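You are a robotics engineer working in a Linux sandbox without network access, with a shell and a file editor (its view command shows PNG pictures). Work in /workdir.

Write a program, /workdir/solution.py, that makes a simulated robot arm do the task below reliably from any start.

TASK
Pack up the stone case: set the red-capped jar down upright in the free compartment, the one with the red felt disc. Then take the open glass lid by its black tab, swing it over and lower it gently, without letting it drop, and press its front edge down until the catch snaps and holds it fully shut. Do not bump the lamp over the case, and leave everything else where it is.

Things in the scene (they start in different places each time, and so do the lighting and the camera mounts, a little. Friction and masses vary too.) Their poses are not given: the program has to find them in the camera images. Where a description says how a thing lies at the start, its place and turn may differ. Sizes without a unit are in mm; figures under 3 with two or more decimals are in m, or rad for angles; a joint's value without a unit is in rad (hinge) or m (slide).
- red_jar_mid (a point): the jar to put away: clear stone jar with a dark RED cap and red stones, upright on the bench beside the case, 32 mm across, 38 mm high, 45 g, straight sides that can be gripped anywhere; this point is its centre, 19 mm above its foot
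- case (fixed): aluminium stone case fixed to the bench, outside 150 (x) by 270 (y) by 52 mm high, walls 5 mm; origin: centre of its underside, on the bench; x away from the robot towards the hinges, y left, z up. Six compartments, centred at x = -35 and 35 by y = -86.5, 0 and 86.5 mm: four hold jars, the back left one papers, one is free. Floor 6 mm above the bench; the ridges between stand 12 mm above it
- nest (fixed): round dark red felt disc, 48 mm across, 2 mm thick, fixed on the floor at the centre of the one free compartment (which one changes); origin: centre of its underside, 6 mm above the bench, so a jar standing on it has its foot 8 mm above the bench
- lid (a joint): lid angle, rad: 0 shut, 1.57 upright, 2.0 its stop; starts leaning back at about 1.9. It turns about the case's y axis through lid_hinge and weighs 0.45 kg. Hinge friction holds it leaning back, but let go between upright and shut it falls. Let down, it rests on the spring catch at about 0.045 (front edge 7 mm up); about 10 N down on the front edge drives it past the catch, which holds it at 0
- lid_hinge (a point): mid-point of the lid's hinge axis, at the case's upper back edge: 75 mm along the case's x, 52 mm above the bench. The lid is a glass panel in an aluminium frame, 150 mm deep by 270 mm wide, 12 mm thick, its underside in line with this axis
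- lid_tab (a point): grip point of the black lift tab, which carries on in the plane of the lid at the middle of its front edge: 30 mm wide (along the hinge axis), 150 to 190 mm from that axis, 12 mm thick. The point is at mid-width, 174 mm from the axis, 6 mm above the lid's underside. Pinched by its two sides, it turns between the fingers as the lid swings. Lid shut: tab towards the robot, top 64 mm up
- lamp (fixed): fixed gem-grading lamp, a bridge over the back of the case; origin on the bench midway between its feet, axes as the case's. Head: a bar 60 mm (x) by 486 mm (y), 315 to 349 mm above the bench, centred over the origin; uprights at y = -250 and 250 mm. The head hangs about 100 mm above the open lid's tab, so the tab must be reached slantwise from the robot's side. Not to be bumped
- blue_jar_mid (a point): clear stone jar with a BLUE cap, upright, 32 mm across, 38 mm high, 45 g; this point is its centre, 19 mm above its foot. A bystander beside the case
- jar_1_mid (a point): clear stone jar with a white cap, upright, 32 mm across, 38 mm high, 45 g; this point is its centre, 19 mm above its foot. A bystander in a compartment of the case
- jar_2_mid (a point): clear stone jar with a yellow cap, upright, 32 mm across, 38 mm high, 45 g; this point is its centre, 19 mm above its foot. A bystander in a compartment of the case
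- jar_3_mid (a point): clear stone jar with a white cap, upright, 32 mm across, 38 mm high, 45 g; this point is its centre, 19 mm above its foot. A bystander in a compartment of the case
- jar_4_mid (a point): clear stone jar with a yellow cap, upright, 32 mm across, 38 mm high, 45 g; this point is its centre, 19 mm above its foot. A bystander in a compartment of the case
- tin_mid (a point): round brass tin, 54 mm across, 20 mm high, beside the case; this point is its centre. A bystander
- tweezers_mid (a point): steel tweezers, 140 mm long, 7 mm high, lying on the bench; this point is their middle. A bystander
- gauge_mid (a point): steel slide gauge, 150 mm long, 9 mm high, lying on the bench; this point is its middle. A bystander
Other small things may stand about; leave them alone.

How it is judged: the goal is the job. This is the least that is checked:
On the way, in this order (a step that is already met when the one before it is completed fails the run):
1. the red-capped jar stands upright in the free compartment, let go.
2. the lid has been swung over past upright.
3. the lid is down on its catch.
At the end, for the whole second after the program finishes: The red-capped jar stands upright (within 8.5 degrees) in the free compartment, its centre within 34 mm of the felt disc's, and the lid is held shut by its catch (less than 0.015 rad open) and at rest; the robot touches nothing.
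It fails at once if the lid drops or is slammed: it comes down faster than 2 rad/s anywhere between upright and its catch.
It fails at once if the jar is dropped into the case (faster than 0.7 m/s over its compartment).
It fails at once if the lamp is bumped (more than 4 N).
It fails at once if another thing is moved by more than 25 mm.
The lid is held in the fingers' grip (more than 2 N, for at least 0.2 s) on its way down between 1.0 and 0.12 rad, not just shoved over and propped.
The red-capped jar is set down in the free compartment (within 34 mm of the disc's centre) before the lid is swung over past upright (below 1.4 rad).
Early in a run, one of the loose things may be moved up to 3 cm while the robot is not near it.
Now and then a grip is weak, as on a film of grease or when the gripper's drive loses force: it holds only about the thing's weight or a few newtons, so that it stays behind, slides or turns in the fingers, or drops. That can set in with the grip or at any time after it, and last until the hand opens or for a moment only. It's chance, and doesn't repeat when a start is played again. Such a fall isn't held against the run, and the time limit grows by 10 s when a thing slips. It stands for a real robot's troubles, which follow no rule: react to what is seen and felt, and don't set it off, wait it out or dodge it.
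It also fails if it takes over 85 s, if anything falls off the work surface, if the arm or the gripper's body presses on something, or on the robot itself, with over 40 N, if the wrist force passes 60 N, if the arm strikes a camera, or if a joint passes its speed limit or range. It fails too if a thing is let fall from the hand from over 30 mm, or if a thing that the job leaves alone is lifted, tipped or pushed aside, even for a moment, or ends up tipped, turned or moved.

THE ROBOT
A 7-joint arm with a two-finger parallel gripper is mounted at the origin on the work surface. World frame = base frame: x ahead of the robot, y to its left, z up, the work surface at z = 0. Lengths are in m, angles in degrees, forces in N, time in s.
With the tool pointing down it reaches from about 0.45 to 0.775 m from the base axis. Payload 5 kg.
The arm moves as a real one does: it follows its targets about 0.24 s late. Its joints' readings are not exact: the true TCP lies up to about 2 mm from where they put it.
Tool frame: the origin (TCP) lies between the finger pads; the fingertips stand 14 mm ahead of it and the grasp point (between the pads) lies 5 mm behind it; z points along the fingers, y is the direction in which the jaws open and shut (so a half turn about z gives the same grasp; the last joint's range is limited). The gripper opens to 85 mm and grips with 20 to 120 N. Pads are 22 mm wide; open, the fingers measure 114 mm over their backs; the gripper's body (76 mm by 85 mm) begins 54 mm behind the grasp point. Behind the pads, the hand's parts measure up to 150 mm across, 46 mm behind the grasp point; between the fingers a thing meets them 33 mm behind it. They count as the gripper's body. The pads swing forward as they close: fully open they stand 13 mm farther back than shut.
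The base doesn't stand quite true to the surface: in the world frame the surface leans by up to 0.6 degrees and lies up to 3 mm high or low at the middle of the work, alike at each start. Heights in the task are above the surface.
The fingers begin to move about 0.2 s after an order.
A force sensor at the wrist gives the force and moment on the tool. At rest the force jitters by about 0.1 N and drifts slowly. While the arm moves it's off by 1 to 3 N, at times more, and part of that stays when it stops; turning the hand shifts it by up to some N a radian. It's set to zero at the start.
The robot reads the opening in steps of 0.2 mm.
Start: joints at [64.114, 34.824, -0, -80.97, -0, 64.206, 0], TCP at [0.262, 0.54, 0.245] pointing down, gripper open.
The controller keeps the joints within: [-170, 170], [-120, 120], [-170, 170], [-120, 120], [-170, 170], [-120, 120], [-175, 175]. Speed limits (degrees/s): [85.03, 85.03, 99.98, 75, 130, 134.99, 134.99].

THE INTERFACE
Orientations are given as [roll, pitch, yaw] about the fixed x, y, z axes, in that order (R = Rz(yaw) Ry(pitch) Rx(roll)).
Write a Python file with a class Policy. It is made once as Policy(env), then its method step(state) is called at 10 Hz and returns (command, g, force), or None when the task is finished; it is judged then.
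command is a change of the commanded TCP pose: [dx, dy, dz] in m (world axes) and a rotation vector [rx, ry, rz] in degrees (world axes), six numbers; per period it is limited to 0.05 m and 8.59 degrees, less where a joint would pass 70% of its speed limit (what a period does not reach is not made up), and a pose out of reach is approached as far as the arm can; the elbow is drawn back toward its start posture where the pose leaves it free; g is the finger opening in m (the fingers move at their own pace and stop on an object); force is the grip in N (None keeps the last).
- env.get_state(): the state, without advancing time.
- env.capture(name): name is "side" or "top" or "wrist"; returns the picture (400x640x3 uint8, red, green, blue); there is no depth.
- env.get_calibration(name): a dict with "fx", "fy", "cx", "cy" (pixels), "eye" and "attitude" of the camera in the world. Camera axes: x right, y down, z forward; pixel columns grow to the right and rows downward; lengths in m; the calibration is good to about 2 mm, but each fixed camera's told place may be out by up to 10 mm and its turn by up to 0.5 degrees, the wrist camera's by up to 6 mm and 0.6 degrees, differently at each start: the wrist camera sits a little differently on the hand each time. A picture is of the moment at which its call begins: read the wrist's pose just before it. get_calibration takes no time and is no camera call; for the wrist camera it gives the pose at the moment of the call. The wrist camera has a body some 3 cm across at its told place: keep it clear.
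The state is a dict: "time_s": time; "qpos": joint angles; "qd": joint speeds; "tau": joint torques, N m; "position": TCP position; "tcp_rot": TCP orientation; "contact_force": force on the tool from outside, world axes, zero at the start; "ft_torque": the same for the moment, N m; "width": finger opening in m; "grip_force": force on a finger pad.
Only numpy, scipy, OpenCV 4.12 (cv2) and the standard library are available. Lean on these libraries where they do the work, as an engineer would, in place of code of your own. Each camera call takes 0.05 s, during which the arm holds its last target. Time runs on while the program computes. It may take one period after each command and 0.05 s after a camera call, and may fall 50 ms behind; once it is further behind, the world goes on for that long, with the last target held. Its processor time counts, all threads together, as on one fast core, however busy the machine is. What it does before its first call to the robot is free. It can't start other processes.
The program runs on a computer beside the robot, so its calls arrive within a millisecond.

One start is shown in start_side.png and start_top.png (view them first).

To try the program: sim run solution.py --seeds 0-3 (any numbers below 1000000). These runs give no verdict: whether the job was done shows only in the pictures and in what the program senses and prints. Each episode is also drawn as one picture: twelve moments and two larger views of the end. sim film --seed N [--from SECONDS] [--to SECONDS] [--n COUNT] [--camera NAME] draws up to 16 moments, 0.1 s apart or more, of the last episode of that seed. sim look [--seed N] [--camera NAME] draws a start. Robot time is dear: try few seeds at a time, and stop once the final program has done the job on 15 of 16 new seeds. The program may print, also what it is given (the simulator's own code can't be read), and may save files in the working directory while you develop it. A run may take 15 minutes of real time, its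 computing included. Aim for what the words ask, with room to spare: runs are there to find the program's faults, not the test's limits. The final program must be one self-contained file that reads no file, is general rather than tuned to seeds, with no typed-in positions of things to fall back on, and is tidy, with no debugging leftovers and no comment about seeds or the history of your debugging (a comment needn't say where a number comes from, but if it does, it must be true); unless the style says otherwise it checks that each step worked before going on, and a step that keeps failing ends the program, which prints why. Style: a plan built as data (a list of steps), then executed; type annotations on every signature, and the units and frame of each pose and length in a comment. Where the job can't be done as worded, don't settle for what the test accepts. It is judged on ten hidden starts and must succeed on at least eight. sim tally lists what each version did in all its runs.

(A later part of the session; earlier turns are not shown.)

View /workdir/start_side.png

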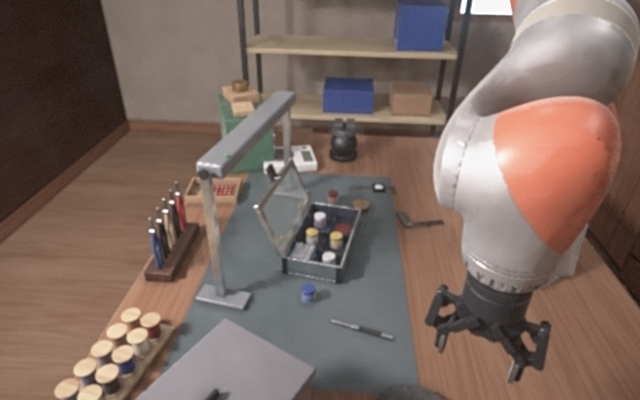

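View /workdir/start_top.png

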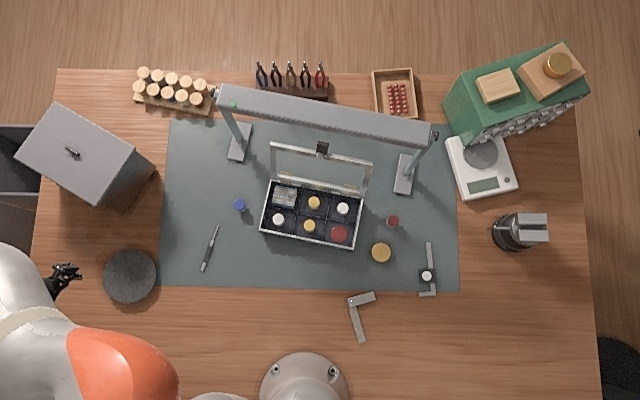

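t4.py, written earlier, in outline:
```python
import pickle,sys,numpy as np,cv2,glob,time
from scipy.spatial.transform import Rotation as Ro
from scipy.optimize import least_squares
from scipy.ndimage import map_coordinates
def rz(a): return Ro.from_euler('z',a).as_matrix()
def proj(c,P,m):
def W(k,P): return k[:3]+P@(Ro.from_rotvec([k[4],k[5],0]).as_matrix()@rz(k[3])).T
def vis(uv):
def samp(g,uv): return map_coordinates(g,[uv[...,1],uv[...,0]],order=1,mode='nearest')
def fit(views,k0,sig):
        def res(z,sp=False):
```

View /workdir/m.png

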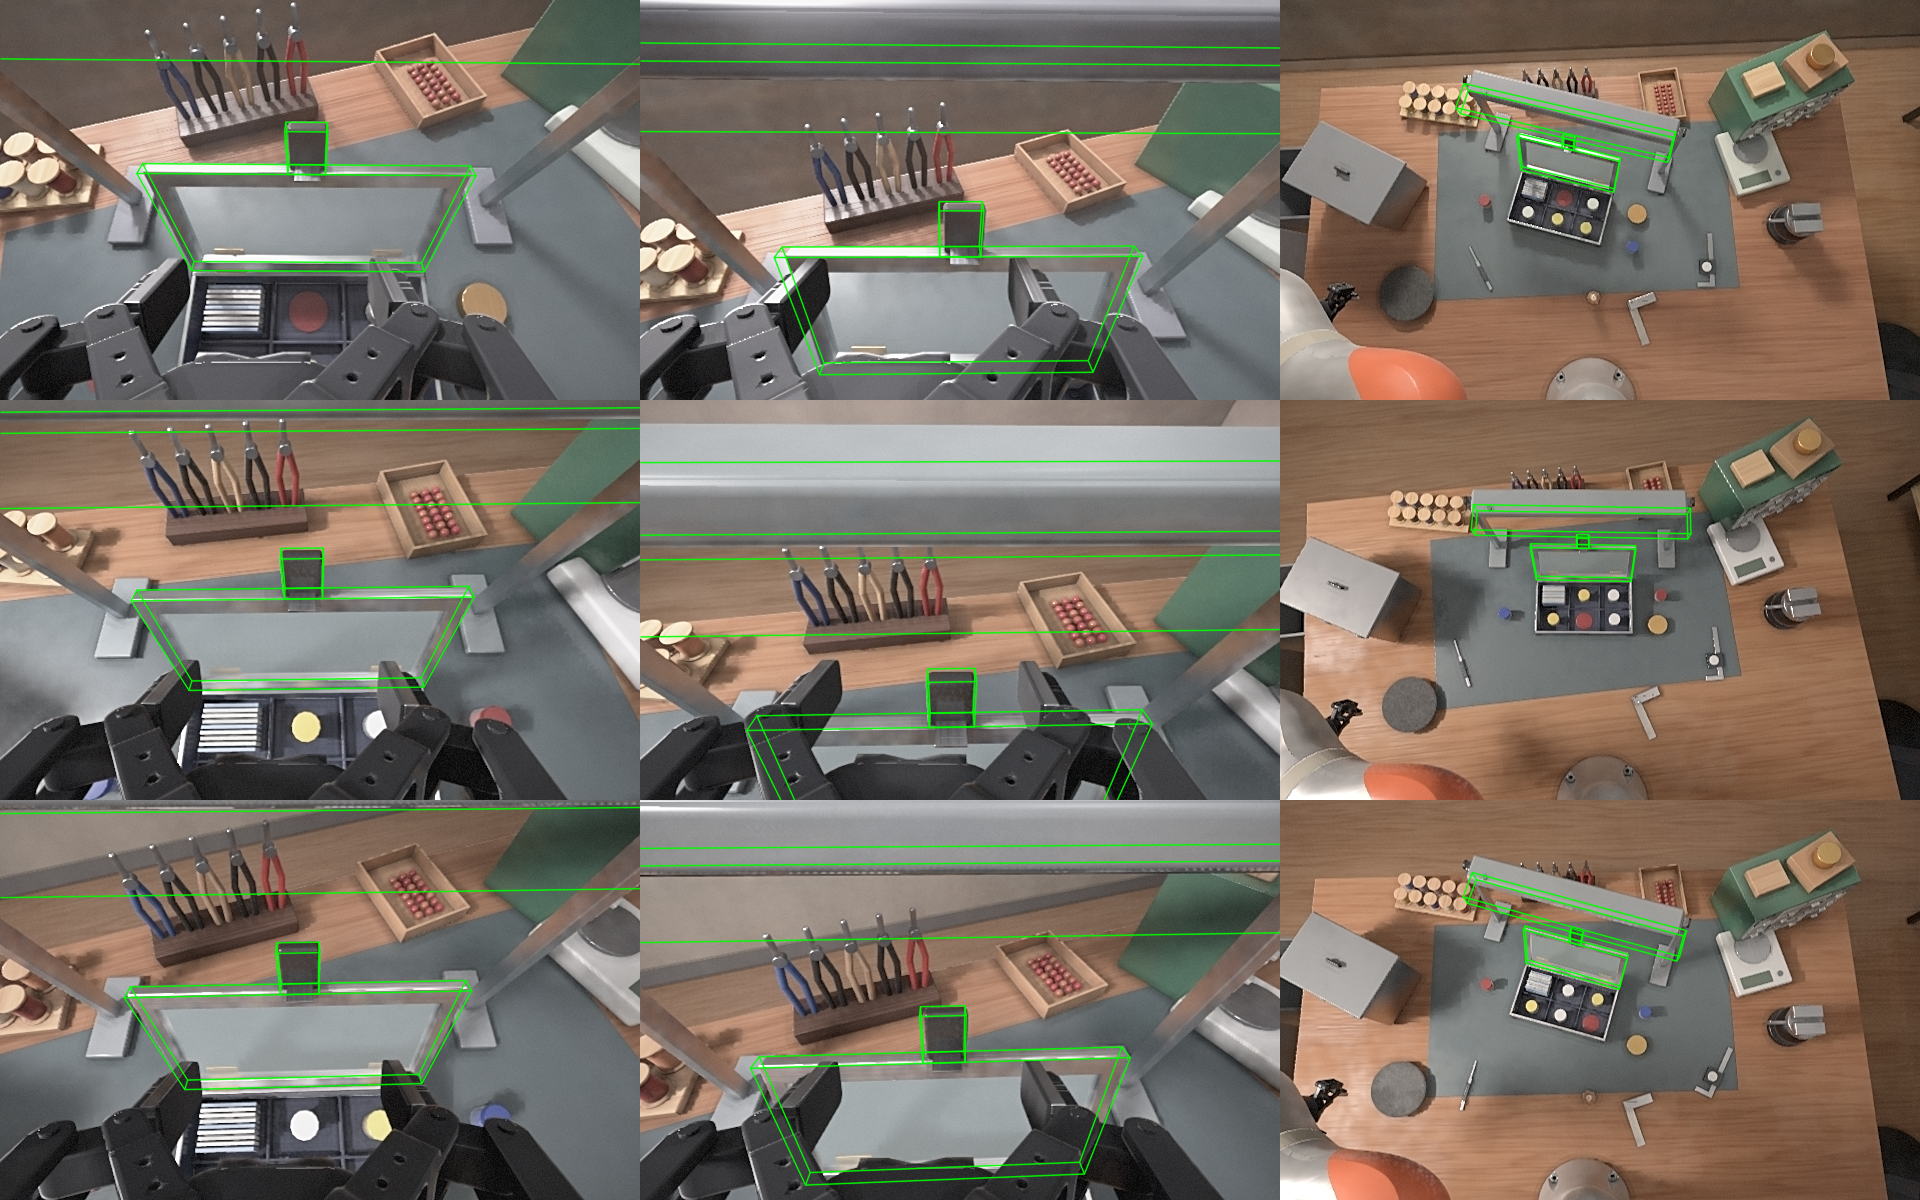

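```bash
cd /workdir; cat > t6.py <<'E'
from t4 import *
rows=[]
for f in sorted(glob.glob('d/v_*')):
    sh,log,k=pickle.load(open(f,'rb'));kk=np.r_[k[0],k[1],0,k[2],0,0]
    xs=np.arange(.27,.05,-.001);ys=np.arange(.3,-.3,-.001);X,Y=np.meshgrid(xs,ys,indexing='ij')
    uv=proj(sh[0][2],W(kk,np.stack([X,Y,X*0+.349],-1)),np.zeros(8)).astype('f4')
    o=cv2.remap(sh[0][1],uv,None,cv2.INTER_CUBIC)[...,::-1].copy()
    g=o[:,100:500].astype(float);e=np.median(np.linalg.norm(g[2:]-g[:-2],axis=2),axis=1)
    print([(round(xs[i+1],3),round(e[i])) for i in range(1,len(e)-1) if e[i]>=e[i-1] and e[i]>e[i+1] and e[i]>15])
    for x in(.145,.205):o[int((.27-x)/.001),::4]=(0,255,0)
    rows.append(o)
    x=pickle.load(open(f.replace('v_','x_'),'rb'));c=sh[8][2];g=sh[8][1].mean(2)[:200,280:340].mean(1)
    print([(lx,proj(c,W(x[:6],np.array([[lx-.03,0,.315],[lx-.03,0,.349]])),x[6:14])[:,1]) for lx in(.165,.175,.185)])
cv2.imwrite('m.png',np.vstack(rows))
E
python3 t6.py
```

View /workdir/m.png

```text
[(np.float64(0.207), 48), (np.float64(0.153), 40), (np.float64(0.139), 30), (np.float64(0.086), 30), (np.float64(0.077), 72), (np.float64(0.069), 24)]
[(0.165, array([97.49, 13.17])), (0.175, array([86.12,  3.96])), (0.185, array([75.73, -4.28]))]
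[(np.float64(0.211), 43), (np.float64(0.152), 27), (np.float64(0.143), 20), (np.float64(0.08), 20), (np.float64(0.078), 17), (np.float64(0.071), 28), (np.float64(0.064), 15)]
[(0.165, array([182.78, 103.99])), (0.175, array([166.19,  88.59])), (0.185, array([151.29,  75.13]))]
[(np.float64(0.212), 42), (np.float64(0.157), 20), (np.float64(0.147), 34), (np.float64(0.086), 21), (np.float64(0.082), 20), (np.float64(0.077), 31)]
[(0.165, array([100.05,  10.92])), (0.175, array([87.87,  1.08])), (0.185, array([76.78, -7.67]))]
```

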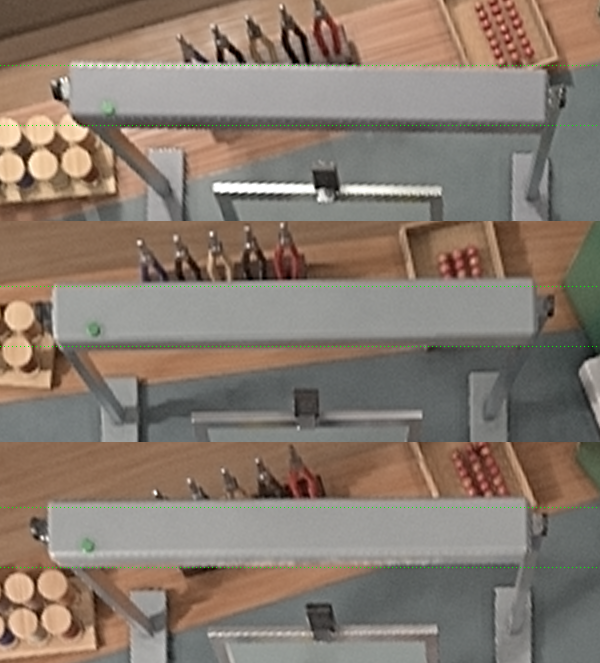

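```bash
cd /workdir; cat > solution.py <<'E'
"""Pack up the stone case: put the red jar away, lower the lid by its tab, press it shut.

Lengths are in m, angles in rad, forces in N and times in s. The frames are:
  world   the robot's base frame;
  case    origin at the centre of the case's underside, x towards the hinges, y left, z up;
  lid     (r, y, n): distance from the hinge axis, the case's y, height over the lid's underside;
  tool    origin at the TCP, z along the fingers, y along the jaws, x towards the wrist camera.
"""
from __future__ import annotations

import itertools
from dataclasses import dataclass, field
from typing import Any, Callable, Generator, Optional

import cv2
import numpy as np
from scipy.ndimage import map_coordinates
from scipy.optimize import least_squares
from scipy.spatial.transform import Rotation

Array = np.ndarray
Command = tuple[Array, float, float]
Motion = Generator[Command, None, Any]

# Case and contents (m, case frame).
CASE_HALF = np.array([0.075, 0.135])
WALL = 0.005
RIM_Z = 0.052
HINGE = np.array([0.075, 0.0, RIM_Z])
COMPARTMENTS = [(-0.035, -0.0865), (-0.035, 0.0), (-0.035, 0.0865), (0.035, -0.0865), (0.035, 0.0)]
FELT_Z = 0.008
JAR_RADIUS, JAR_HEIGHT = 0.016, 0.038
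LAMP_HALF_DEPTH, LAMP_BOTTOM, LAMP_TOP = 0.030, 0.315, 0.349

# Lid (m, lid frame; angles in rad).
LID_DEPTH, LID_THICKNESS = 0.150, 0.012
TAB_BOX = ((0.150, 0.190), (-0.015, 0.015), (0.0, LID_THICKNESS))
TAB_GRIP = np.array([0.175, 0.0, 0.006])
PRESS_POINT = np.array([0.148, 0.0, LID_THICKNESS])
CATCH_ANGLE = 0.045

# Robot (m).
PERIOD = 0.1                              # s
SHOULDER = np.array([0.0, 0.0, 0.36])     # world
WRIST_TO_TCP = 0.2855                     # along the tool's z
MIN_REACH = 0.428                         # shoulder to wrist, short of the elbow's limit
FINGERTIP = 0.014                         # ahead of the TCP
CAMERA_RADIUS = 0.015
WIDE_OPEN = 0.085

# How things are held (m, N).
JAR_GRIP_Z = 0.026                        # TCP over the jar's foot
JAR_OPENING, JAR_RELEASE, JAR_FORCE = 0.056, 0.044, 40.0
CARRY_Z = RIM_Z + 0.012                   # jar's foot over the bench while it is carried
TAB_DEPTH = 0.003                         # the tab's grip point behind the TCP
TAB_OPENING, TAB_FORCE = 0.056, 20.0
LAMP_CLEARANCE = 0.030


class StepFailed(Exception):
    """A step did not have its effect; the message says why."""


# ---------------------------------------------------------------- geometry

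@dataclass(frozen=True)
class Pose:
    """A frame in the world: origin p (m) and rotation matrix R."""
    p: Array
    R: Array

    def to_world(self, points: Any) -> Array:
        return self.p + np.asarray(points) @ self.R.T

    def to_local(self, points: Any) -> Array:
        return (np.asarray(points) - self.p) @ self.R


def about_z(angle: float) -> Array:
    return Rotation.from_euler("z", angle).as_matrix()


def from_attitude(degrees: Array) -> Array:
    return Rotation.from_euler("xyz", degrees, degrees=True).as_matrix()


def hand_pose(case: Pose, tcp: Any, yaw: float, slant: float) -> Pose:
    """World pose of the tool with its TCP at `tcp` (m, case frame).

    At yaw 0 the jaws move along the hinge axis; slant 0 points straight down and a positive
    slant leans the hand back towards the robot (both in rad).
    """
    turn = Rotation.from_euler("xyz", [np.pi, -slant, yaw]).as_matrix()
    return Pose(case.to_world(tcp), case.R @ turn)


def within_reach(tool: Pose) -> bool:
    """Whether the wrist stays far enough from the shoulder for the elbow's range."""
    return bool(np.linalg.norm(tool.to_world([0, 0, -WRIST_TO_TCP]) - SHOULDER) >= MIN_REACH)


def reachable_slant(case: Pose, tcp: Any, yaw: float, slant: float) -> float:
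    """The wanted slant (rad), lessened until the TCP (m, case frame) is within reach."""
    while slant > -0.6 and not within_reach(hand_pose(case, tcp, yaw, slant)):
        slant -= 0.002
    return slant


def lid_to_case(points: Any, angle: float) -> Array:
    """Lid-frame points (m) in the case frame (m), with the lid open by `angle` (rad)."""
    c, s = np.cos(angle), np.sin(angle)
    return HINGE + np.asarray(points) @ np.array([[-c, 0, s], [0, 1, 0], [s, 0, c]])


def plane_grid(xs: Array, ys: Array, z: float) -> Array:
    """Points (m) of a level grid, rows along x and columns along y."""
    x, y = np.meshgrid(xs, ys, indexing="ij")
    return np.stack([x, y, np.full_like(x, z)], axis=-1)


# ---------------------------------------------------------------- perception

@dataclass(frozen=True)
class View:
    """A picture with its told calibration."""
    image: Array        # RGB
    camera: Pose        # world
    focal: Array        # pixels
    centre: Array       # pixels
    mount: Array        # the true camera in the told one's frame: shift (m), rotation vector (rad)

    def with_mount(self, mount: Array) -> View:
        return View(self.image, self.camera, self.focal, self.centre, mount)

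    def project(self, points: Array) -> Array:
        """Pixels (column, row) of world points (m)."""
        turn = Rotation.from_rotvec(self.mount[3:]).as_matrix()
        local = (self.camera.to_local(points) - self.mount[:3]) @ turn
        return local[..., :2] / np.maximum(local[..., 2:], 1e-3) * self.focal + self.centre

    def colours(self, points: Array) -> Array:
        """RGB seen at a 2-D array of world points (m)."""
        pixels = self.project(points).astype(np.float32)
        return cv2.remap(self.image, pixels, None, cv2.INTER_LINEAR,
                         borderMode=cv2.BORDER_REPLICATE).astype(np.float32)


def clear_of_fingers(pixels: Array) -> Array:
    """Which pixels lie in the wrist picture and are not hidden by the open hand."""
    u, v = pixels[..., 0], pixels[..., 1]
    between = (u > 215) & (u < 365) & (v < 320)
    beside = ((u < 90) | (u > 480)) & (v < 295)
    return (u > 3) & (u < 636) & (v > 3) & ((v < 250) | between | beside)


def redness(rgb: Array) -> Array:
    """About 0.3 or more on the red cap and felt; near or below 0 on wood, brass and greys."""
    r, g, b = np.moveaxis(rgb.astype(np.float32), -1, 0)
    return (r - g - 1.5 * np.abs(g - b)) / (r + 15.0)


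def find_case(top: View) -> Pose:
    """Rough world pose of the case: a bright rim round a dark lining, seen from above."""
    cell = 0.002
    xs, ys = np.arange(0.25, 0.90, cell), np.arange(-0.42, 0.42, cell)   # m, world
    shade = np.log(top.colours(plane_grid(xs, ys, RIM_Z)).mean(axis=2) + 10.0)
    patch = plane_grid(np.arange(-70, 71) * cell, np.arange(-80, 81) * cell, 0.0)
    best_score, best = 0.4, None
    for yaw in np.radians(np.arange(-39.0, 39.1, 1.5)):
        inset = (CASE_HALF - np.abs((patch @ about_z(yaw))[..., :2])).min(axis=2)
        rim, lining = (inset > 0) & (inset < WALL), (inset > 0.007) & (inset < 0.016)
        kernel = (rim / rim.sum() - lining / lining.sum()).astype(np.float32)
        _, score, _, (column, row) = cv2.minMaxLoc(cv2.filter2D(shade, -1, kernel))
        if score > best_score:
            best_score, best = score, Pose(np.array([xs[row], ys[column], 0.0]), about_z(yaw))
    if best is None:
        raise StepFailed("the case is not to be seen in the top picture")
    return best


def find_lamp_front(top: View, case: Pose) -> float:
    """x (m, case frame) of the front face of the lamp's head, from the head's two outlines."""
    xs, ys = np.arange(0.08, 0.24, 0.001), np.linspace(-0.2, 0.2, 80)

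    def outline(x: Array, z: float) -> Array:
        before, behind = (top.colours(case.to_world(plane_grid(x + d, ys, z))) for d in (-0.002, 0.002))
        return np.median(np.linalg.norm(before - behind, axis=2), axis=1)

    score = outline(xs, LAMP_BOTTOM) * outline(xs + 2 * LAMP_HALF_DEPTH, LAMP_TOP)
    return float(xs[score.argmax()])


def rim_samples() -> tuple[Array, Array]:
    """Points (m, case frame) on the rim's inner edge, and their outward normals."""
    half_x, half_y = CASE_HALF - WALL
    points, normals = [], []
    for side in (-1.0, 1.0):
        for y in np.linspace(-0.12, 0.12, 31):
            points.append([side * half_x, y, RIM_Z])
            normals.append([side, 0.0, 0.0])
        for x in np.linspace(-0.06, 0.06, 16):
            points.append([x, side * half_y, RIM_Z])
            normals.append([0.0, side, 0.0])
    return np.array(points), np.array(normals)


def find_rim_edges(view: View, case: Pose, reach: float) -> tuple[Array, Array, Array]:
    """Look for the dark-to-bright step within `reach` (m) of each rim sample.

    Returns which samples were found, their pixels, and the edge's unit normals in the picture.
    """
    points, normals = rim_samples()
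    offsets = np.arange(-reach - 0.004, reach + 0.0041, 0.00025)
    pixels = view.project(case.to_world(points[:, None] + normals[:, None] * offsets[:, None]))
    profile = map_coordinates(view.image.mean(axis=2), [pixels[..., 1], pixels[..., 0]], order=1, mode="nearest")
    width, profile = (14, np.log(profile + 10.0)) if reach > 0.004 else (3, profile / 80.0)
    total = np.cumsum(profile, axis=1)
    rise = (total[:, 2 * width:] - 2 * total[:, width:-width] + total[:, :-2 * width]) / width
    rows, peak = np.arange(len(points)), rise.argmax(axis=1)
    edge = (pixels[rows, peak + width] + pixels[rows, peak + width + 1]) / 2
    found = clear_of_fingers(edge) & (rise[rows, peak] > 0.35)
    along = (view.project(case.to_world(points + 0.002 * np.cross(normals, [0, 0, 1])))
             - view.project(case.to_world(points)))[found]
    return found, edge[found], along[:, ::-1] * [-1, 1] / np.linalg.norm(along, axis=1, keepdims=True)


def fit_case(views: list[View], guess: Pose, mount: Array, reaches: tuple[float, ...]) -> tuple[Pose, Array]:
    """Fit the case's world pose and the wrist camera's mount error to the rim in several views.

    The unknowns are the case's place (m) and roll, pitch, yaw (rad), the mount error, and how
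    far the rim's edge seems displaced by glare (m); each is held loosely to its expected value.
    """
    points, normals = rim_samples()
    attitude = Rotation.from_matrix(guess.R).as_euler("xyz")
    expected = np.r_[guess.p[:2], 0.0, 0.0, 0.0, attitude[2], np.zeros(7)]
    spread = np.r_[0.02, 0.02, 0.003, 0.007, 0.007, 0.05, [0.003] * 3, [0.006] * 3, 0.001]
    x = np.r_[guess.p, attitude, mount, 0.0]

    def case_of(x: Array) -> Pose:
        return Pose(x[:3], Rotation.from_euler("xyz", x[3:6]).as_matrix())

    def misfit(x: Array, edges: list[tuple[Array, Array, Array]]) -> Array:
        rim = case_of(x).to_world(points + normals * x[12])
        return np.concatenate([((view.with_mount(x[6:12]).project(rim[found]) - pixels) * across).sum(axis=1)
                               for view, (found, pixels, across) in zip(views, edges)])

    for reach in reaches:
        edges = [find_rim_edges(view.with_mount(x[6:12]), case_of(x), reach) for view in views]
        fit = least_squares(lambda z: np.r_[misfit(expected + z * spread, edges), 0.5 * z],
                            (x - expected) / spread, loss="soft_l1", f_scale=0.75, max_nfev=15)
        x = expected + fit.x * spread
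    errors = np.abs(misfit(x, edges))
    if len(errors) < 100 or np.median(errors) > 0.8:
        raise StepFailed("the case's rim does not fit the wrist pictures")
    return case_of(x), x[6:12]


def find_felt(view: View, case: Pose) -> Array:
    """Centre (m, case frame) of the top of the felt disc."""
    span = np.linspace(-0.013, 0.013, 9)
    scores = [np.median(redness(view.colours(case.to_world(plane_grid(x + span, y + span, FELT_Z)))))
              for x, y in COMPARTMENTS]
    if max(scores) < 0.12:
        raise StepFailed("no compartment shows the red felt disc")
    return np.array([*COMPARTMENTS[int(np.argmax(scores))], FELT_Z])


def find_red_cap(view: View, case: Pose, around: Array, half: tuple[float, float]) -> Array:
    """Foot (m, case frame) of the red jar standing on the bench within `half` (m) of `around`."""
    cell = 0.001
    xs, ys = (around[i] + np.arange(-half[i], half[i], cell) for i in (0, 1))
    grid = plane_grid(xs, ys, JAR_HEIGHT)
    red = np.clip(redness(view.colours(case.to_world(grid))), 0.0, 1.0)
    red[(np.abs(grid[..., :2]) < CASE_HALF).all(axis=2)] = 0.0
    radius = np.linalg.norm(plane_grid(*[np.arange(-26, 27) * cell] * 2, 0.0), axis=2)
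    cap, ring = radius < JAR_RADIUS, (radius >= JAR_RADIUS) & (radius < 0.026)
    kernel = (cap / cap.sum() - ring / ring.sum()).astype(np.float32)
    _, score, _, (column, row) = cv2.minMaxLoc(cv2.filter2D(red, -1, kernel))
    if score < 0.1:
        raise StepFailed("the red-capped jar is not to be seen")
    return np.array([xs[row], ys[column], 0.0])


def choose_jar_yaw(view: View, case: Pose, jar: Array, slant: float) -> float:
    """The hand's yaw (rad, case frame) that keeps the fingers clear of the jar's neighbours."""
    span = np.arange(-0.08, 0.08, 0.002)
    grid = plane_grid(jar[0] + span, jar[1] + span, 0.02)
    rgb = view.colours(case.to_world(grid))
    chroma = rgb / (rgb.sum(axis=2, keepdims=True) + 30.0)
    odd = np.linalg.norm(chroma - np.median(chroma, axis=(0, 1)), axis=2) > 0.08
    odd = cv2.morphologyEx(odd.astype(np.uint8), cv2.MORPH_OPEN, np.ones((3, 3), np.uint8)) > 0
    odd &= clear_of_fingers(view.project(case.to_world(grid)))
    odd &= np.linalg.norm(grid[..., :2] - jar[:2], axis=2) > JAR_RADIUS + 0.008
    obstacles = grid[odd | (np.abs(grid[..., :2]) < CASE_HALF).all(axis=2)] - jar
    hand_half = np.array([0.018, JAR_OPENING / 2 + 0.02])     # m, tool x and y, up to the rim's height

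    def merit(yaw: float) -> float:
        outside = np.maximum(np.abs((obstacles @ about_z(yaw))[:, :2]) - hand_half, 0.0)
        gap = np.linalg.norm(outside, axis=1).min(initial=0.015)
        return gap - 0.004 * abs(yaw) - (not within_reach(hand_pose(case, jar + [0, 0, JAR_GRIP_Z], yaw, slant)))

    return float(max(np.radians(np.arange(-90, 91, 10)), key=merit))


def find_lid_angle(view: View, case: Pose, angles: Array) -> Optional[float]:
    """Which of the lid's `angles` (rad) puts the tab's outline on a dark shape, if any does."""
    corners = np.array(list(itertools.product(*TAB_BOX)))
    shade = np.log(view.image.mean(axis=2) + 10.0)
    fractions = np.linspace(0.1, 0.9, 12)[:, None, None]
    scores = []
    for angle in angles:
        pixels = view.project(case.to_world(lid_to_case(corners, angle)))
        hull = cv2.convexHull(pixels.astype(np.float32))[:, 0]
        sides = np.roll(hull, -1, axis=0) - hull
        lengths = np.linalg.norm(sides, axis=1)
        outward = sides[:, ::-1] * [1, -1] / lengths[:, None]
        inner, outer = (map_coordinates(shade, (hull + fractions * sides + d * outward).T[::-1], order=1, mode="nearest")
                        for d in (-2.0, 2.0))
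        scores.append(np.average(np.clip(outer - inner, -0.5, 0.5).mean(axis=1), weights=lengths))
    print("lid score", max(scores), angles[int(np.argmax(scores))])  # DEBUG
    return float(angles[int(np.argmax(scores))]) if max(scores) > 0.2 else None


# ---------------------------------------------------------------- motion

class Arm:
    """The robot's senses and elementary motions. A motion yields one command per period."""

    def __init__(self, env: Any) -> None:
        self.env = env
        self.state: dict[str, Any] = env.get_state()
        self.target = self.pose         # commanded tool pose, world
        self.opening = WIDE_OPEN        # m
        self.grip = JAR_FORCE           # N

    @property
    def pose(self) -> Pose:
        """Measured tool pose, world."""
        return Pose(np.array(self.state["position"]), from_attitude(self.state["tcp_rot"]))

    @property
    def force(self) -> Array:
        """Force on the tool (N, world axes)."""
        return np.array(self.state["contact_force"])

    def holds(self, size: float) -> bool:
        """Whether the fingers stand on something `size` (m) across."""
        return abs(self.state["width"] - size) < 0.004

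    def look(self, name: str, mount: Array) -> View:
        told = self.env.get_calibration(name)
        return View(self.env.capture(name), Pose(np.array(told["eye"]), from_attitude(told["attitude"])),
                    np.array([told["fx"], told["fy"]]), np.array([told["cx"], told["cy"]]), mount)

    def command(self, goal: Pose) -> Command:
        """The command that takes the target to the nearby world pose `goal`."""
        turn = Rotation.from_matrix(goal.R @ self.target.R.T).as_rotvec(degrees=True)
        change = np.r_[goal.p - self.target.p, turn]
        self.target = goal
        return change, self.opening, self.grip

    def wait(self, seconds: float) -> Motion:
        for _ in range(round(seconds / PERIOD)):
            yield self.command(self.target)

    def settle(self) -> Motion:
        """Wait until the arm has caught up with its target."""
        yield from self.wait(0.3)
        for _ in range(10):
            if np.abs(self.state["qd"]).max() < 0.5:
                return
            yield from self.wait(PERIOD)

    def glide(self, goal: Pose, speed: float, turn_rate: float = 0.7,
              watch: Optional[Callable[[], None]] = None) -> Motion:
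        """Run the target smoothly to `goal` (world), at peak speeds in m/s and rad/s.

        `watch` is called every period and may raise. An unexpected force stops the motion.
        """
        start, start_force = self.target, self.force
        turn = Rotation.from_matrix(goal.R @ start.R.T).as_rotvec()
        seconds = 1.5 * max(np.linalg.norm(goal.p - start.p) / speed, np.linalg.norm(turn) / turn_rate, 0.2)
        for u in np.linspace(0.0, 1.0, int(np.ceil(seconds / PERIOD)) + 1)[1:]:
            s = u * u * (3 - 2 * u)
            yield self.command(Pose(start.p + s * (goal.p - start.p), Rotation.from_rotvec(s * turn).as_matrix() @ start.R))
            if np.linalg.norm(self.force) > max(12.0, np.linalg.norm(start_force) + 8.0):
                yield self.command(self.pose)
                raise StepFailed("the hand met something on its way")
            if watch:
                watch()

    def move(self, goal: Pose, speed: float = 0.25, turn_rate: float = 0.7) -> Motion:
        """Go to `goal` (world) through free space, making up what the controller left out."""
        for _ in range(3):
            yield from self.glide(goal, speed, turn_rate)
            yield from self.settle()
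            turn = Rotation.from_matrix(goal.R @ self.pose.R.T).magnitude()
            if np.linalg.norm(goal.p - self.pose.p) < 0.001 and turn < 0.005:
                return
            print("resync", (goal.p - self.pose.p) * 1e3, turn)  # DEBUG
            self.target = self.pose
        raise StepFailed("the arm cannot reach its pose")

    def shifted(self, offset: Any) -> Pose:
        """The target moved by `offset` (m, world axes)."""
        return Pose(self.target.p + offset, self.target.R)

    def set_fingers(self, opening: float, grip: float) -> Motion:
        """Order an opening (m) and grip (N) and wait until the fingers have stopped."""
        self.opening, self.grip = opening, grip
        yield from self.wait(0.4)
        for _ in range(15):
            before = self.state["width"]
            yield from self.wait(PERIOD)
            if abs(self.state["width"] - before) < 0.0003:
                return

    def feel_down(self, lowest: float, touch: float, speed: float) -> Motion:
        """Lower the TCP, at most to world z = `lowest` (m); return whether it met `touch` (N)."""
        rest = self.force[2]
        while self.pose.p[2] > lowest:
            if self.force[2] - rest > touch:
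                yield self.command(Pose(np.r_[self.target.p[:2], self.pose.p[2]], self.target.R))
                return True
            if self.target.p[2] < lowest - 0.005:
                break
            yield self.command(self.shifted([0.0, 0.0, -speed * PERIOD]))
        return False


# ---------------------------------------------------------------- the job

@dataclass(frozen=True)
class Step:
    """One entry of the plan. After a failure `recover` runs and the step is tried again."""
    name: str
    action: Callable[[], Motion]
    recover: Callable[[], Motion]
    tries: int


@dataclass
class Scene:
    """What has been measured so far."""
    case: Pose                                    # world
    lamp_front: float                             # x, m, case frame
    jar: Array                                    # foot of the red jar, m, case frame
    felt: Array                                   # top of the felt disc, m, case frame
    mount: Array = field(default_factory=lambda: np.zeros(6))   # the wrist camera's, see View
    views: list[View] = field(default_factory=list)             # wrist pictures of the rim


class Policy:
    """Builds the plan and carries it out, one command per call of step()."""

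    def __init__(self, env: Any) -> None:
        self.arm = Arm(env)
        self.scene: Scene
        self.plan = [
            Step("find the case, the lamp and the jar", self.overview, self.pause, 3),
            Step("measure the case", self.survey, self.pause, 2),
            Step("put the jar away", self.put_jar_away, self.let_go_upwards, 4),
            Step("lower the lid", self.lower_lid, self.let_go_of_tab, 4),
            Step("press the lid shut", self.press_lid, self.let_go_upwards, 3),
            Step("stand clear", self.let_go_upwards, self.pause, 2),
        ]
        self.commands = self.execute()

    def step(self, state: dict[str, Any]) -> Optional[Command]:
        self.arm.state = state
        return next(self.commands, None)

    def execute(self) -> Motion:
        for step in self.plan:
            for attempt in range(1, step.tries + 1):
                try:
                    if attempt > 1:
                        yield from step.recover()
                    yield from step.action()
                    print(f"{self.arm.state['time_s']:.1f} s: done: {step.name}")
                    break
                except StepFailed as reason:
                    print(f"{self.arm.state['time_s']:.1f} s: '{step.name}', try {attempt}: {reason}")
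            else:
                print(f"Stopping: '{step.name}' failed {step.tries} times.")
                return

    # Helpers

    def look(self) -> View:
        return self.arm.look("wrist", self.scene.mount)

    def hand(self, tcp: Any, yaw: float, slant: float) -> Pose:
        """Like hand_pose, with the slant lessened where the reach asks for it."""
        case = self.scene.case
        return hand_pose(case, tcp, yaw, reachable_slant(case, tcp, yaw, slant))

    def pause(self) -> Motion:
        yield from self.arm.wait(0.3)

    def let_go_upwards(self) -> Motion:
        """Free the fingers and rise until they are well over the shut lid."""
        arm = self.arm
        if arm.state["width"] > 0.02 and arm.opening < JAR_RELEASE:
            yield from arm.set_fingers(JAR_RELEASE, arm.grip)
        rise = self.scene.case.p[2] + 0.125 - arm.target.p[2]
        yield from arm.move(arm.shifted([0.0, 0.0, max(rise, 0.0)]), 0.15)

    # Looking

    def overview(self) -> Motion:
        yield from self.arm.wait(PERIOD)
        top = self.arm.look("top", np.zeros(6))
        case = find_case(top)
        jar = find_red_cap(top, case, np.zeros(3), (0.17, 0.33))
        self.scene = Scene(case, find_lamp_front(top, case), jar, find_felt(top, case))
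        print(self.scene.case.p, self.scene.lamp_front, jar, self.scene.felt)  # DEBUG

    def survey(self) -> Motion:
        """Picture the case from three sides, which also shows how the wrist camera sits."""
        scene, rough = self.scene, self.scene.case
        scene.views = []
        # TCP (m, case frame), yaw and slant (rad)
        for tcp, yaw, slant in [((-0.07, 0.03, 0.22), 0.75, 0.1), ((-0.06, 0.0, 0.21), 0.0, 0.2),
                                ((-0.07, -0.02, 0.22), -0.65, 0.1)]:
            yield from self.arm.move(self.hand(tcp, yaw, slant), 0.35, 0.9)
            scene.views.append(self.look())
        scene.case, scene.mount = fit_case(scene.views, rough, scene.mount, (0.02, 0.008, 0.003))
        scene.felt = find_felt(scene.views[1].with_mount(scene.mount), scene.case)
        print(scene.case.p, Rotation.from_matrix(scene.case.R).as_euler("xyz", degrees=True), scene.mount * 1e3)  # DEBUG

    # The jar

    def put_jar_away(self) -> Motion:
        arm, scene = self.arm, self.scene
        # Over the back row the hand leans, to keep the wrist camera off the open lid.
        slant = 0.28 if scene.felt[0] > 0 else 0.0
        arm.opening = WIDE_OPEN
        yield from arm.move(self.hand(scene.jar + [-0.04, 0.0, 0.125], 0.0, 0.2))
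        view = self.look()
        scene.jar = find_red_cap(view, scene.case, scene.jar, (0.08, 0.08))
        yaw = choose_jar_yaw(view, scene.case, scene.jar, slant)
        print("jar", scene.jar, yaw)  # DEBUG

        def holding(foot: Array, height: float, yaw: float) -> Pose:
            return hand_pose(scene.case, [foot[0], foot[1], height + JAR_GRIP_Z], yaw, slant)

        def watch() -> None:
            if not arm.holds(2 * JAR_RADIUS):
                raise StepFailed("the jar has left the fingers")

        arm.opening = JAR_OPENING
        yield from arm.move(holding(scene.jar, 0.055, yaw))
        yield from arm.move(holding(scene.jar, 0.0, yaw), 0.1)
        yield from arm.set_fingers(0.0, JAR_FORCE)
        watch()
        self.look()  # DEBUG
        yield from arm.glide(holding(scene.jar, CARRY_Z, yaw), 0.15, watch=watch)
        self.look()  # DEBUG
        yield from arm.glide(holding(scene.felt, CARRY_Z, 0.0), 0.25, watch=watch)
        yield from arm.settle()
        self.look()  # DEBUG
        yield from arm.glide(holding(scene.felt, FELT_Z + 0.005, 0.0), 0.1, watch=watch)
        yield from arm.settle()
        self.look()  # DEBUG
        touched = yield from arm.feel_down(holding(scene.felt, FELT_Z - 0.005, 0.0).p[2], 1.5, 0.006)
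        print("touched", touched, scene.case.to_local(arm.pose.p))  # DEBUG
        yield from self.let_go_upwards()
        self.look()  # DEBUG

    # The lid

    def holding_tab(self, angle: float, slant: float, give: Array) -> Pose:
        """World pose of the tool on the tab at a lid angle and slant (rad), shifted by `give` (m, lid frame)."""
        tool = self.hand(lid_to_case(TAB_GRIP + give, angle), 0.0, slant)
        return Pose(tool.to_world([0.0, 0.0, TAB_DEPTH]), tool.R)

    def slant_under_lamp(self, angle: float) -> float:
        """The least slant (rad) at which the wrist camera clears the lamp with the hand on the tab."""
        scene = self.scene
        camera = self.arm.pose.to_local(self.arm.env.get_calibration("wrist")["eye"]) + [0.0, 0.0, TAB_DEPTH]
        for slant in np.arange(0.0, 1.2, 0.01):
            tool = hand_pose(scene.case, lid_to_case(TAB_GRIP, angle), 0.0, slant)
            if scene.case.to_local(tool.to_world(camera))[0] + CAMERA_RADIUS + LAMP_CLEARANCE < scene.lamp_front:
                return float(slant)
        raise StepFailed("the tab cannot be reached clear of the lamp")

    def let_go_of_tab(self) -> Motion:
        arm = self.arm
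        yield from arm.set_fingers(TAB_OPENING, TAB_FORCE)
        yield from arm.move(arm.shifted(-0.035 * arm.target.R[:, 2]), 0.12)

    def lower_lid(self) -> Motion:
        arm, scene = self.arm, self.scene
        arm.opening = WIDE_OPEN
        here = scene.case.to_local(arm.target.p)
        yield from arm.glide(self.hand([here[0], here[1] / 2, 0.24], 0.0, 0.25), 0.25)
        yield from arm.move(self.hand([0.05, 0.0, 0.265], 0.0, 0.6), 0.2, 0.5)
        scene.views.append(self.look())
        scene.case, scene.mount = fit_case(scene.views, scene.case, scene.mount, (0.003,))
        print(scene.case.p, Rotation.from_matrix(scene.case.R).as_euler("xyz", degrees=True), scene.mount * 1e3)  # DEBUG
        start = find_lid_angle(scene.views[-1].with_mount(scene.mount), scene.case, np.arange(1.5, 2.04, 0.004))
        if start is None:
            raise StepFailed("the tab is not to be seen")
        slant = self.slant_under_lamp(start)
        print("slant", np.degrees(slant))  # DEBUG
        give = np.zeros(3)
        grasp = self.holding_tab(start, slant, give)
        arm.opening = TAB_OPENING
        yield from arm.move(Pose(grasp.to_world([0, 0, -0.035]), grasp.R), 0.12, 0.3)
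        yield from arm.move(grasp, 0.06)
        rest = arm.force
        yield from arm.set_fingers(0.0, TAB_FORCE)
        if not arm.holds(0.030):
            raise StepFailed("the fingers missed the tab")
        self.look()  # DEBUG
        end = CATCH_ANGLE
        for i, u in enumerate(np.linspace(0.0, 1.0, 75)):
            angle = start + (end - start) * (u - np.sin(2 * np.pi * u) / (2 * np.pi) * 0.8)
            push = (arm.force - rest) @ scene.case.R
            push = np.array([push @ [-np.cos(angle), 0, np.sin(angle)], push[1], 0.0])
            give += 2e-5 * (push - np.clip(push, -3.0, 3.0))
            yield arm.command(self.holding_tab(angle, np.interp(angle, [0.4, start], [0.0, slant]), give))
            if i % 15 == 14: self.look()  # DEBUG
            if not arm.holds(0.030):
                raise StepFailed("the tab has left the fingers")
        yield from arm.settle()
        print("give", give * 1e3, arm.force - rest)  # DEBUG
        yield from self.let_go_of_tab()

    def press_lid(self) -> Motion:
        arm, scene = self.arm, self.scene
        shut = lid_to_case(PRESS_POINT, 0.0) + [0.0, 0.0, FINGERTIP]
        arm.opening = 0.0
        yield from arm.move(self.hand(shut + [0, 0, 0.03], 0.0, 0.0))
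        yield from arm.set_fingers(0.0, JAR_FORCE)
        self.look()  # DEBUG
        yield from arm.move(arm.shifted([0, 0, -0.018]), 0.06)
        rest = arm.force[2]
        floor = scene.case.to_world(shut)[2]
        while arm.force[2] - rest < 20.0 and arm.target.p[2] > floor - 0.006:
            yield arm.command(arm.shifted([0, 0, -0.0004]))
        yield from arm.wait(0.3)
        yield from arm.move(arm.shifted([0, 0, 0.012]), 0.06)
        touched = yield from arm.feel_down(floor - 0.005, 1.5, 0.008)
        print("touched", touched, arm.pose.p[2] - floor)  # DEBUG
E
cat > mkdev.py <<'E'
import sys
src=open('solution.py').read()
src+='''

import pickle,time as _t
np.set_printoptions(precision=4,suppress=True,linewidth=200)
_P=Policy
class _Env:
    def __init__(s,e): s.e=e;s.shots=[]
    def get_state(s): return s.e.get_state()
    def get_calibration(s,n): return s.e.get_calibration(n)
    def capture(s,n):
        st=s.e.get_state();c=s.e.get_calibration(n);im=s.e.capture(n);s.shots.append((n,im,c,st));return im
class Policy:
    def __init__(s,env):
        s.env=_Env(env);s.p=_P(s.env);s.log=[];s.n=0
    def dump(s):
        sc=getattr(s.p,'scene',None)
        name='d/r_%d_%d.pkl'%(s.env.shots[0][2]['eye'][0]*1e4,s.env.shots[0][2]['eye'][2]*1e4)
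        pickle.dump((s.env.shots,s.log,sc and (sc.case.p,sc.case.R,sc.mount,sc.felt,sc.jar)),open(name,'wb'));print(name)
    def step(s,st):
        try: r=s.p.step(st)
        except Exception:
            s.dump();raise
        s.log.append((st,s.p.arm.target.p.copy(),s.p.arm.opening,s.p.arm.grip))
        if r is None or 84<st['time_s']<84.15: s.dump()
        return r
'''
if len(sys.argv)>1: src+=open(sys.argv[1]).read()
open('dev.py','w').write(src)
E
cat > t7.py <<'E'
import pickle,glob,numpy as np,solution as S
def V(s,m=np.zeros(6)):
    c=s[2];return S.View(s[1],S.Pose(c['eye'],S.from_attitude(c['attitude'])),np.array([c['fx'],c['fy']]),np.array([c['cx'],c['cy']]),m)
if __name__=='__main__':
  for f in sorted(glob.glob('d/v_*')):
    sh,_,k=pickle.load(open(f,'rb'));top=V(sh[0]);c=S.find_case(top)
    j=S.find_red_cap(top,c,np.zeros(3),(.17,.33));print(c.p,S.find_lamp_front(top,c),j,S.find_felt(top,c))
    c,m=S.fit_case([V(sh[i]) for i in(3,4,5,7)],c,np.zeros(6),(.02,.008,.003));print(c.p,m)
    print(S.find_red_cap(V(sh[4],m),c,j,(.08,.08)),S.choose_jar_yaw(V(sh[4],m),c,j,.28),S.find_lid_angle(V(sh[7],m),c,np.arange(1.5,2.04,.004)))
E
python3 t7.py
```

```text
[0.526 0.078 0.   ] 0.08700000000000001 [-0.034  0.213  0.   ] [0.035 0.    0.008]
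[0.53417363 0.06637968 0.01521562] [ 0.00205084 -0.00433775 -0.02222617 -0.00963348  0.00191957 -0.00302349]
lid score 0.25899711536973896 1.8600000000000003
[-0.035  0.216  0.   ] 0.0 1.8600000000000003
[ 0.538 -0.004  0.   ] 0.09200000000000001 [ 0.041 -0.222  0.   ] [-0.035  0.     0.008]
[ 0.52815229 -0.00766783 -0.0042851 ] [ 0.00064521 -0.00409396 -0.00248216  0.00104327 -0.00577704  0.0031971 ]
lid score 0.33045609958745836 1.9080000000000004
[ 0.038 -0.219  0.   ] 0.0 1.9080000000000004
[0.546 0.044 0.   ] 0.08700000000000001 [-0.011  0.226  0.   ] [-0.035  -0.0865  0.008 ]
[ 0.5390503   0.04348654 -0.00414842] [-0.00174068 -0.00305356  0.00145081  0.00220184  0.00293045  0.01149441]
lid score 0.29540306625278695 1.9240000000000004
[-0.008  0.225  0.   ] 0.0 1.9240000000000004
```

```bash
cd /workdir; python3 - <<'E'
s=open('solution.py').read()
s=s.replace('''        fit = least_squares(lambda z: np.r_[misfit(expected + z * spread, edges), 0.5 * z],
                            (x - expected) / spread, loss="soft_l1", f_scale=0.75, max_nfev=15)
''','''        scale = 200.0 * reach       # pixels; larger misfits count less and less
        fit = least_squares(lambda z: np.r_[tempered(misfit(expected + z * spread, edges) / scale), z],
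                            (x - expected) / spread, max_nfev=15)
''')
s=s.replace('''    for reach in reaches:
''','''    def tempered(errors: Array) -> Array:
        return np.sign(errors) * np.sqrt(np.log1p(errors ** 2))

    for reach in reaches:
''')
s=s.replace("np.linspace(-0.2, 0.2, 80)","np.linspace(-0.22, 0.22, 88)")
s=s.replace("return np.median(np.linalg.norm(before - behind, axis=2), axis=1)","return np.quantile(np.linalg.norm(before - behind, axis=2), 0.3, axis=1)")
s=s.replace('''    score = outline(xs, LAMP_BOTTOM) * outline(xs + 2 * LAMP_HALF_DEPTH, LAMP_TOP)
''','''    face = np.mean([outline(xs + d, LAMP_TOP) for d in np.arange(0.014, 0.053, 0.002)], axis=0)
    score = outline(xs, LAMP_BOTTOM) * outline(xs + 2 * LAMP_HALF_DEPTH, LAMP_TOP) / (face + 1.0)
    print("lamp", np.sort(score)[-1], score[abs(xs - xs[score.argmax()]) > .015].max())  # DEBUG
''')
s=s.replace("(0.02, 0.008, 0.003)","(0.022, 0.008, 0.003, 0.003)")
open('solution.py','w').write(s)
E
sed -i 's/(.02,.008,.003)/(.022,.008,.003,.003)/' t7.py; time python3 t7.py
```

```text
lamp 92.48429 78.04933
[0.526 0.078 0.   ] 0.15100000000000008 [-0.034  0.213  0.   ] [0.035 0.    0.008]
[ 0.53167721  0.06691338 -0.00271356] [ 0.00293887 -0.0010398   0.00095796  0.00111261 -0.0010104  -0.00082325]
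lid score 0.2496432834520107 1.9640000000000004
[-0.034  0.214  0.   ] 0.0 1.9640000000000004
lamp 167.47699 43.098835
[ 0.538 -0.004  0.   ] 0.15200000000000008 [ 0.041 -0.222  0.   ] [-0.035  0.     0.008]
[ 0.52795085 -0.00740909 -0.00393823] [-7.04729088e-05 -3.58859877e-03 -2.70627902e-03  1.96846904e-03
 -4.30528750e-03  2.30068373e-03]
lid score 0.3520095709488609 1.9040000000000004
[ 0.038 -0.219  0.   ] 0.0 1.9040000000000004
lamp 109.363976 52.733192
[0.546 0.044 0.   ] 0.15300000000000008 [-0.011  0.226  0.   ] [-0.035  -0.0865  0.008 ]
[ 0.53921125  0.04436618 -0.00367742] [-0.00278316 -0.00285834  0.00121701  0.00254969  0.00321314  0.00681515]
lid score 0.3240442509839091 1.9240000000000004
[-0.008  0.225  0.   ] 0.0 1.9240000000000004

real	0m7.699s
user	0m7.995s
sys	0m0.403s
```

```bash
cd /workdir; python3 -c "import matplotlib; print(matplotlib.__version__)"; cat > t8.py <<'E'
from t7 import *
from scipy.ndimage import map_coordinates
import cv2
rows=[]
for f in sorted(glob.glob('d/v_*')):
    sh,_,k=pickle.load(open(f,'rb'));top=V(sh[0]);c=S.find_case(top)
    c,m=S.fit_case([V(sh[i]) for i in(3,4,5,7)],c,np.zeros(6),(.022,.008,.003,.003));v=V(sh[7],m)
    A=np.arange(1.8,2.02,.01);print(A.round(2))
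    g=np.log(v.image.mean(2)+10)
    for name,r,n,ys in[('tabtop',.19,.012,np.linspace(-.011,.011,12)),('far',.15,.012,np.linspace(-.13,.13,50)),('near',.15,0,np.linspace(-.13,.13,50))]:
        o=[]
        for a in A:
            px=v.project(c.to_world(S.lid_to_case(np.c_[ys*0+r,ys,ys*0+n],a)))
            o.append(np.median(map_coordinates(g,[px[:,1]-1,px[:,0]],order=1)-map_coordinates(g,[px[:,1]+1,px[:,0]],order=1)))
        print(name,(np.array(o)*100).round().astype(int))
E
python3 t8.py
```

```text
[1.8  1.81 1.82 1.83 1.84 1.85 1.86 1.87 1.88 1.89 1.9  1.91 1.92 1.93
 1.94 1.95 1.96 1.97 1.98 1.99 2.   2.01]
tabtop [   0    0   -1    3   34   20   12    4   -1   13   20 -101  -45    5
    3    1    1    0    0    2    4    4]
far [ -1  -4  17  69   8 -12  -5   0   0   0 -12 -25  -9   0   0   1   1   0
  -1   0  -1   0]
near [ -4 -39 -10   2   1   2   2   1  -1  -3   2  60  38  -7  -7  -1  -1   1
  -3 -22 -19  -3]
[1.8  1.81 1.82 1.83 1.84 1.85 1.86 1.87 1.88 1.89 1.9  1.91 1.92 1.93
 1.94 1.95 1.96 1.97 1.98 1.99 2.   2.01]
tabtop [-1  1 -1 17  5 -9 -8 -6 -7 62 57  1 -3 -3 -3 -4 -3 -2 -7 -7 -5 -4]
far [ -3  34  42 -14 -20  -6  -1  -3  -2 -14 -11   0   1   1   2   1   0   0
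   1   1   0   0]
near [  0 -26 -13   2   0   0   2   0  -3  17  53  -4 -24  -9  -1  -4  -1 -10
 -14  -2   2   1]
[1.8  1.81 1.82 1.83 1.84 1.85 1.86 1.87 1.88 1.89 1.9  1.91 1.92 1.93
 1.94 1.95 1.96 1.97 1.98 1.99 2.   2.01]
tabtop [ -1   1   1  -1  15  19  -5 -24 -11  -8   4  79  19  -4  -4  -3  -8  -8
  -6  -5  -2  -1]
far [  1   0   0  48   9 -29 -24  -3  -3  -8  -5  -8  -7  -1   0  -1   0   0
   0   0   0   0]
near [  1  -1 -17  -2   0  -1   1   1   0   1  -2  34  30 -17 -33  -7  -2  -7
  -4  -7  -8  -2]
Traceback (most recent call last):
  File "<string>", line 1, in <module>
    import matplotlib; print(matplotlib.__version__)
    ^^^^^^^^^^^^^^^^^
ModuleNotFoundError: No module named 'matplotlib'
```

```bash
cd /workdir; python3 - <<'E'
s=open('solution.py').read()
a=s.index("def find_lid_angle");b=s.index("# ---------------------------------------------------------------- motion")
s=s[:a]+'''def find_lid_angle(view: View, case: Pose, angles: Array) -> Optional[float]:
    """Which of the lid's `angles` (rad) fits the picture, if any does.

    At the right angle the tab's outline encloses a dark shape, and the front edges of the lid
    and of the tab lie on edges in the picture.
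    """
    shade = np.log(view.image.mean(axis=2) + 10.0)

    def contrast(pixels: Array, step: Any) -> Array:
        ahead, behind = (map_coordinates(shade, np.moveaxis(p, -1, 0)[::-1], order=1, mode="nearest")
                         for p in (pixels + step, pixels - step))
        return np.clip(ahead - behind, -0.5, 0.5)

    corners = np.array(list(itertools.product(*TAB_BOX)))
    edges = np.array([[[r, y, n] for y in np.linspace(-half, half, 30)]
                      for r, half in ((LID_DEPTH, 0.13), (TAB_BOX[0][1], 0.011)) for n in TAB_BOX[2]])
    fractions = np.linspace(0.1, 0.9, 12)[:, None, None]
    scores = []
    for angle in angles:
        hull = cv2.convexHull(view.project(case.to_world(lid_to_case(corners, angle))).astype(np.float32))[:, 0]
        sides = np.roll(hull, -1, axis=0) - hull
        lengths = np.linalg.norm(sides, axis=1)
        outward = sides[:, ::-1] * [1, -1] / lengths[:, None]
        darker = np.average(contrast(hull + fractions * sides, 3.0 * outward).mean(axis=0), weights=lengths)
        lines = np.median(np.abs(contrast(view.project(case.to_world(lid_to_case(edges, angle))), [0, 1.2])), axis=1)
        scores.append(darker + lines.mean())
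    print("lid score", max(scores), angles[int(np.argmax(scores))], np.array(scores)[abs(angles - angles[int(np.argmax(scores))]) > .04].max())  # DEBUG
    return float(angles[int(np.argmax(scores))]) if max(scores) > 0.33 else None


'''+s[b:]
s=s.replace("np.arange(0.08, 0.24, 0.001)","np.arange(0.105, 0.21, 0.001)")
open('solution.py','w').write(s)
E
python3 t7.py | grep -E "lid|lamp"; python3 mkdev.py; sim run dev.py --seeds 0-1
```

```text
lamp 92.48429 44.186756
lid score 0.5373270733459092 1.9080000000000004 0.4477342884190238
lamp 167.47699 32.021557
lid score 0.7483853113039356 1.8960000000000004 0.4037797187786435
lamp 109.363976 11.098656
lid score 0.7201110495211496 1.9160000000000004 0.36486533641560204
seed 0: ran (49.19 s, 0.29 s of it while the program computed)
  peaks (forces smoothed over 0.04 s; joint_speed as a share of its limit): {'wrist_N': 59.98, 'joint_speed': 0.48}
  printed:
    lamp 104.779495 10.059084
    [0.546 0.044 0.   ] 0.15200000000000002 [-0.011  0.226  0.   ] [-0.035  -0.0865  0.008 ]
    0.1 s: done: find the case, the lamp and the jar
    [ 0.5393  0.0444 -0.0035] [  0.2388  -0.0581 -16.5183] [-3.3544 -3.5811 -0.0925 -0.6308  5.5199  1.3368]
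    8.4 s: done: measure the case
    jar [-0.006  0.227  0.   ] 0.0
    touched True [-0.0348 -0.0865  0.033 ]
    21.6 s: done: put the jar away
    [ 0.5393  0.0444 -0.0045] [  0.1612  -0.1448 -16.4515] [-3.7801 -2.717   0.7858  2.444   6.7183  0.642 ]
    lid score 0.6169892633825282 1.9280000000000004 0.4235718967123131
    slant 44.11775022507339
    give [ 3.5385 -0.3964  0.    ] [-2.6956  4.0837  1.1462]
    38.8 s: done: lower the lid
    touched True 0.002247886227518564
    46.8 s: done: press the lid shut
    47.9 s: done: stand clear
    d/r_3011_12610.pkl
seed 1: stopped at 45.16 s: the force at the wrist passed 60 N (45.16 s, 0.36 s of it while the program computed)
  peaks (forces smoothed over 0.04 s; joint_speed as a share of its limit): {'wrist_N': 60.3, 'joint_speed': 0.38}
  printed:
    lamp 85.784584 41.118614
    [0.526 0.078 0.   ] 0.15100000000000002 [-0.034  0.213  0.   ] [0.035 0.    0.008]
    0.1 s: done: find the case, the lamp and the jar
    [ 0.532   0.066  -0.0025] [  0.1111  -0.0141 -16.8501] [ 2.8798 -1.443  -0.2638  1.7109  1.8396  2.0442]
    8.2 s: done: measure the case
    jar [-0.033  0.215  0.   ] 0.0
    touched True [0.0356 0.0002 0.0333]
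    22.2 s: done: put the jar away
    [ 0.532   0.0661 -0.003 ] [  0.0541  -0.057  -16.8063] [ 2.3931 -1.106   0.3389  2.8261  3.1426  1.6072]
    lid score 0.5312212606665055 1.9240000000000004 0.3584410629822023
    slant 44.11775022507339
    give [ 5.8701 -0.8388  0.    ] [-2.5476  3.3746  2.5503]
    39.3 s: done: lower the lid
seed 0 drawn, picture: /workdir/pics/film_7_0.png
seed 1 drawn, picture: /workdir/pics/film_7_1.png
2 run
```

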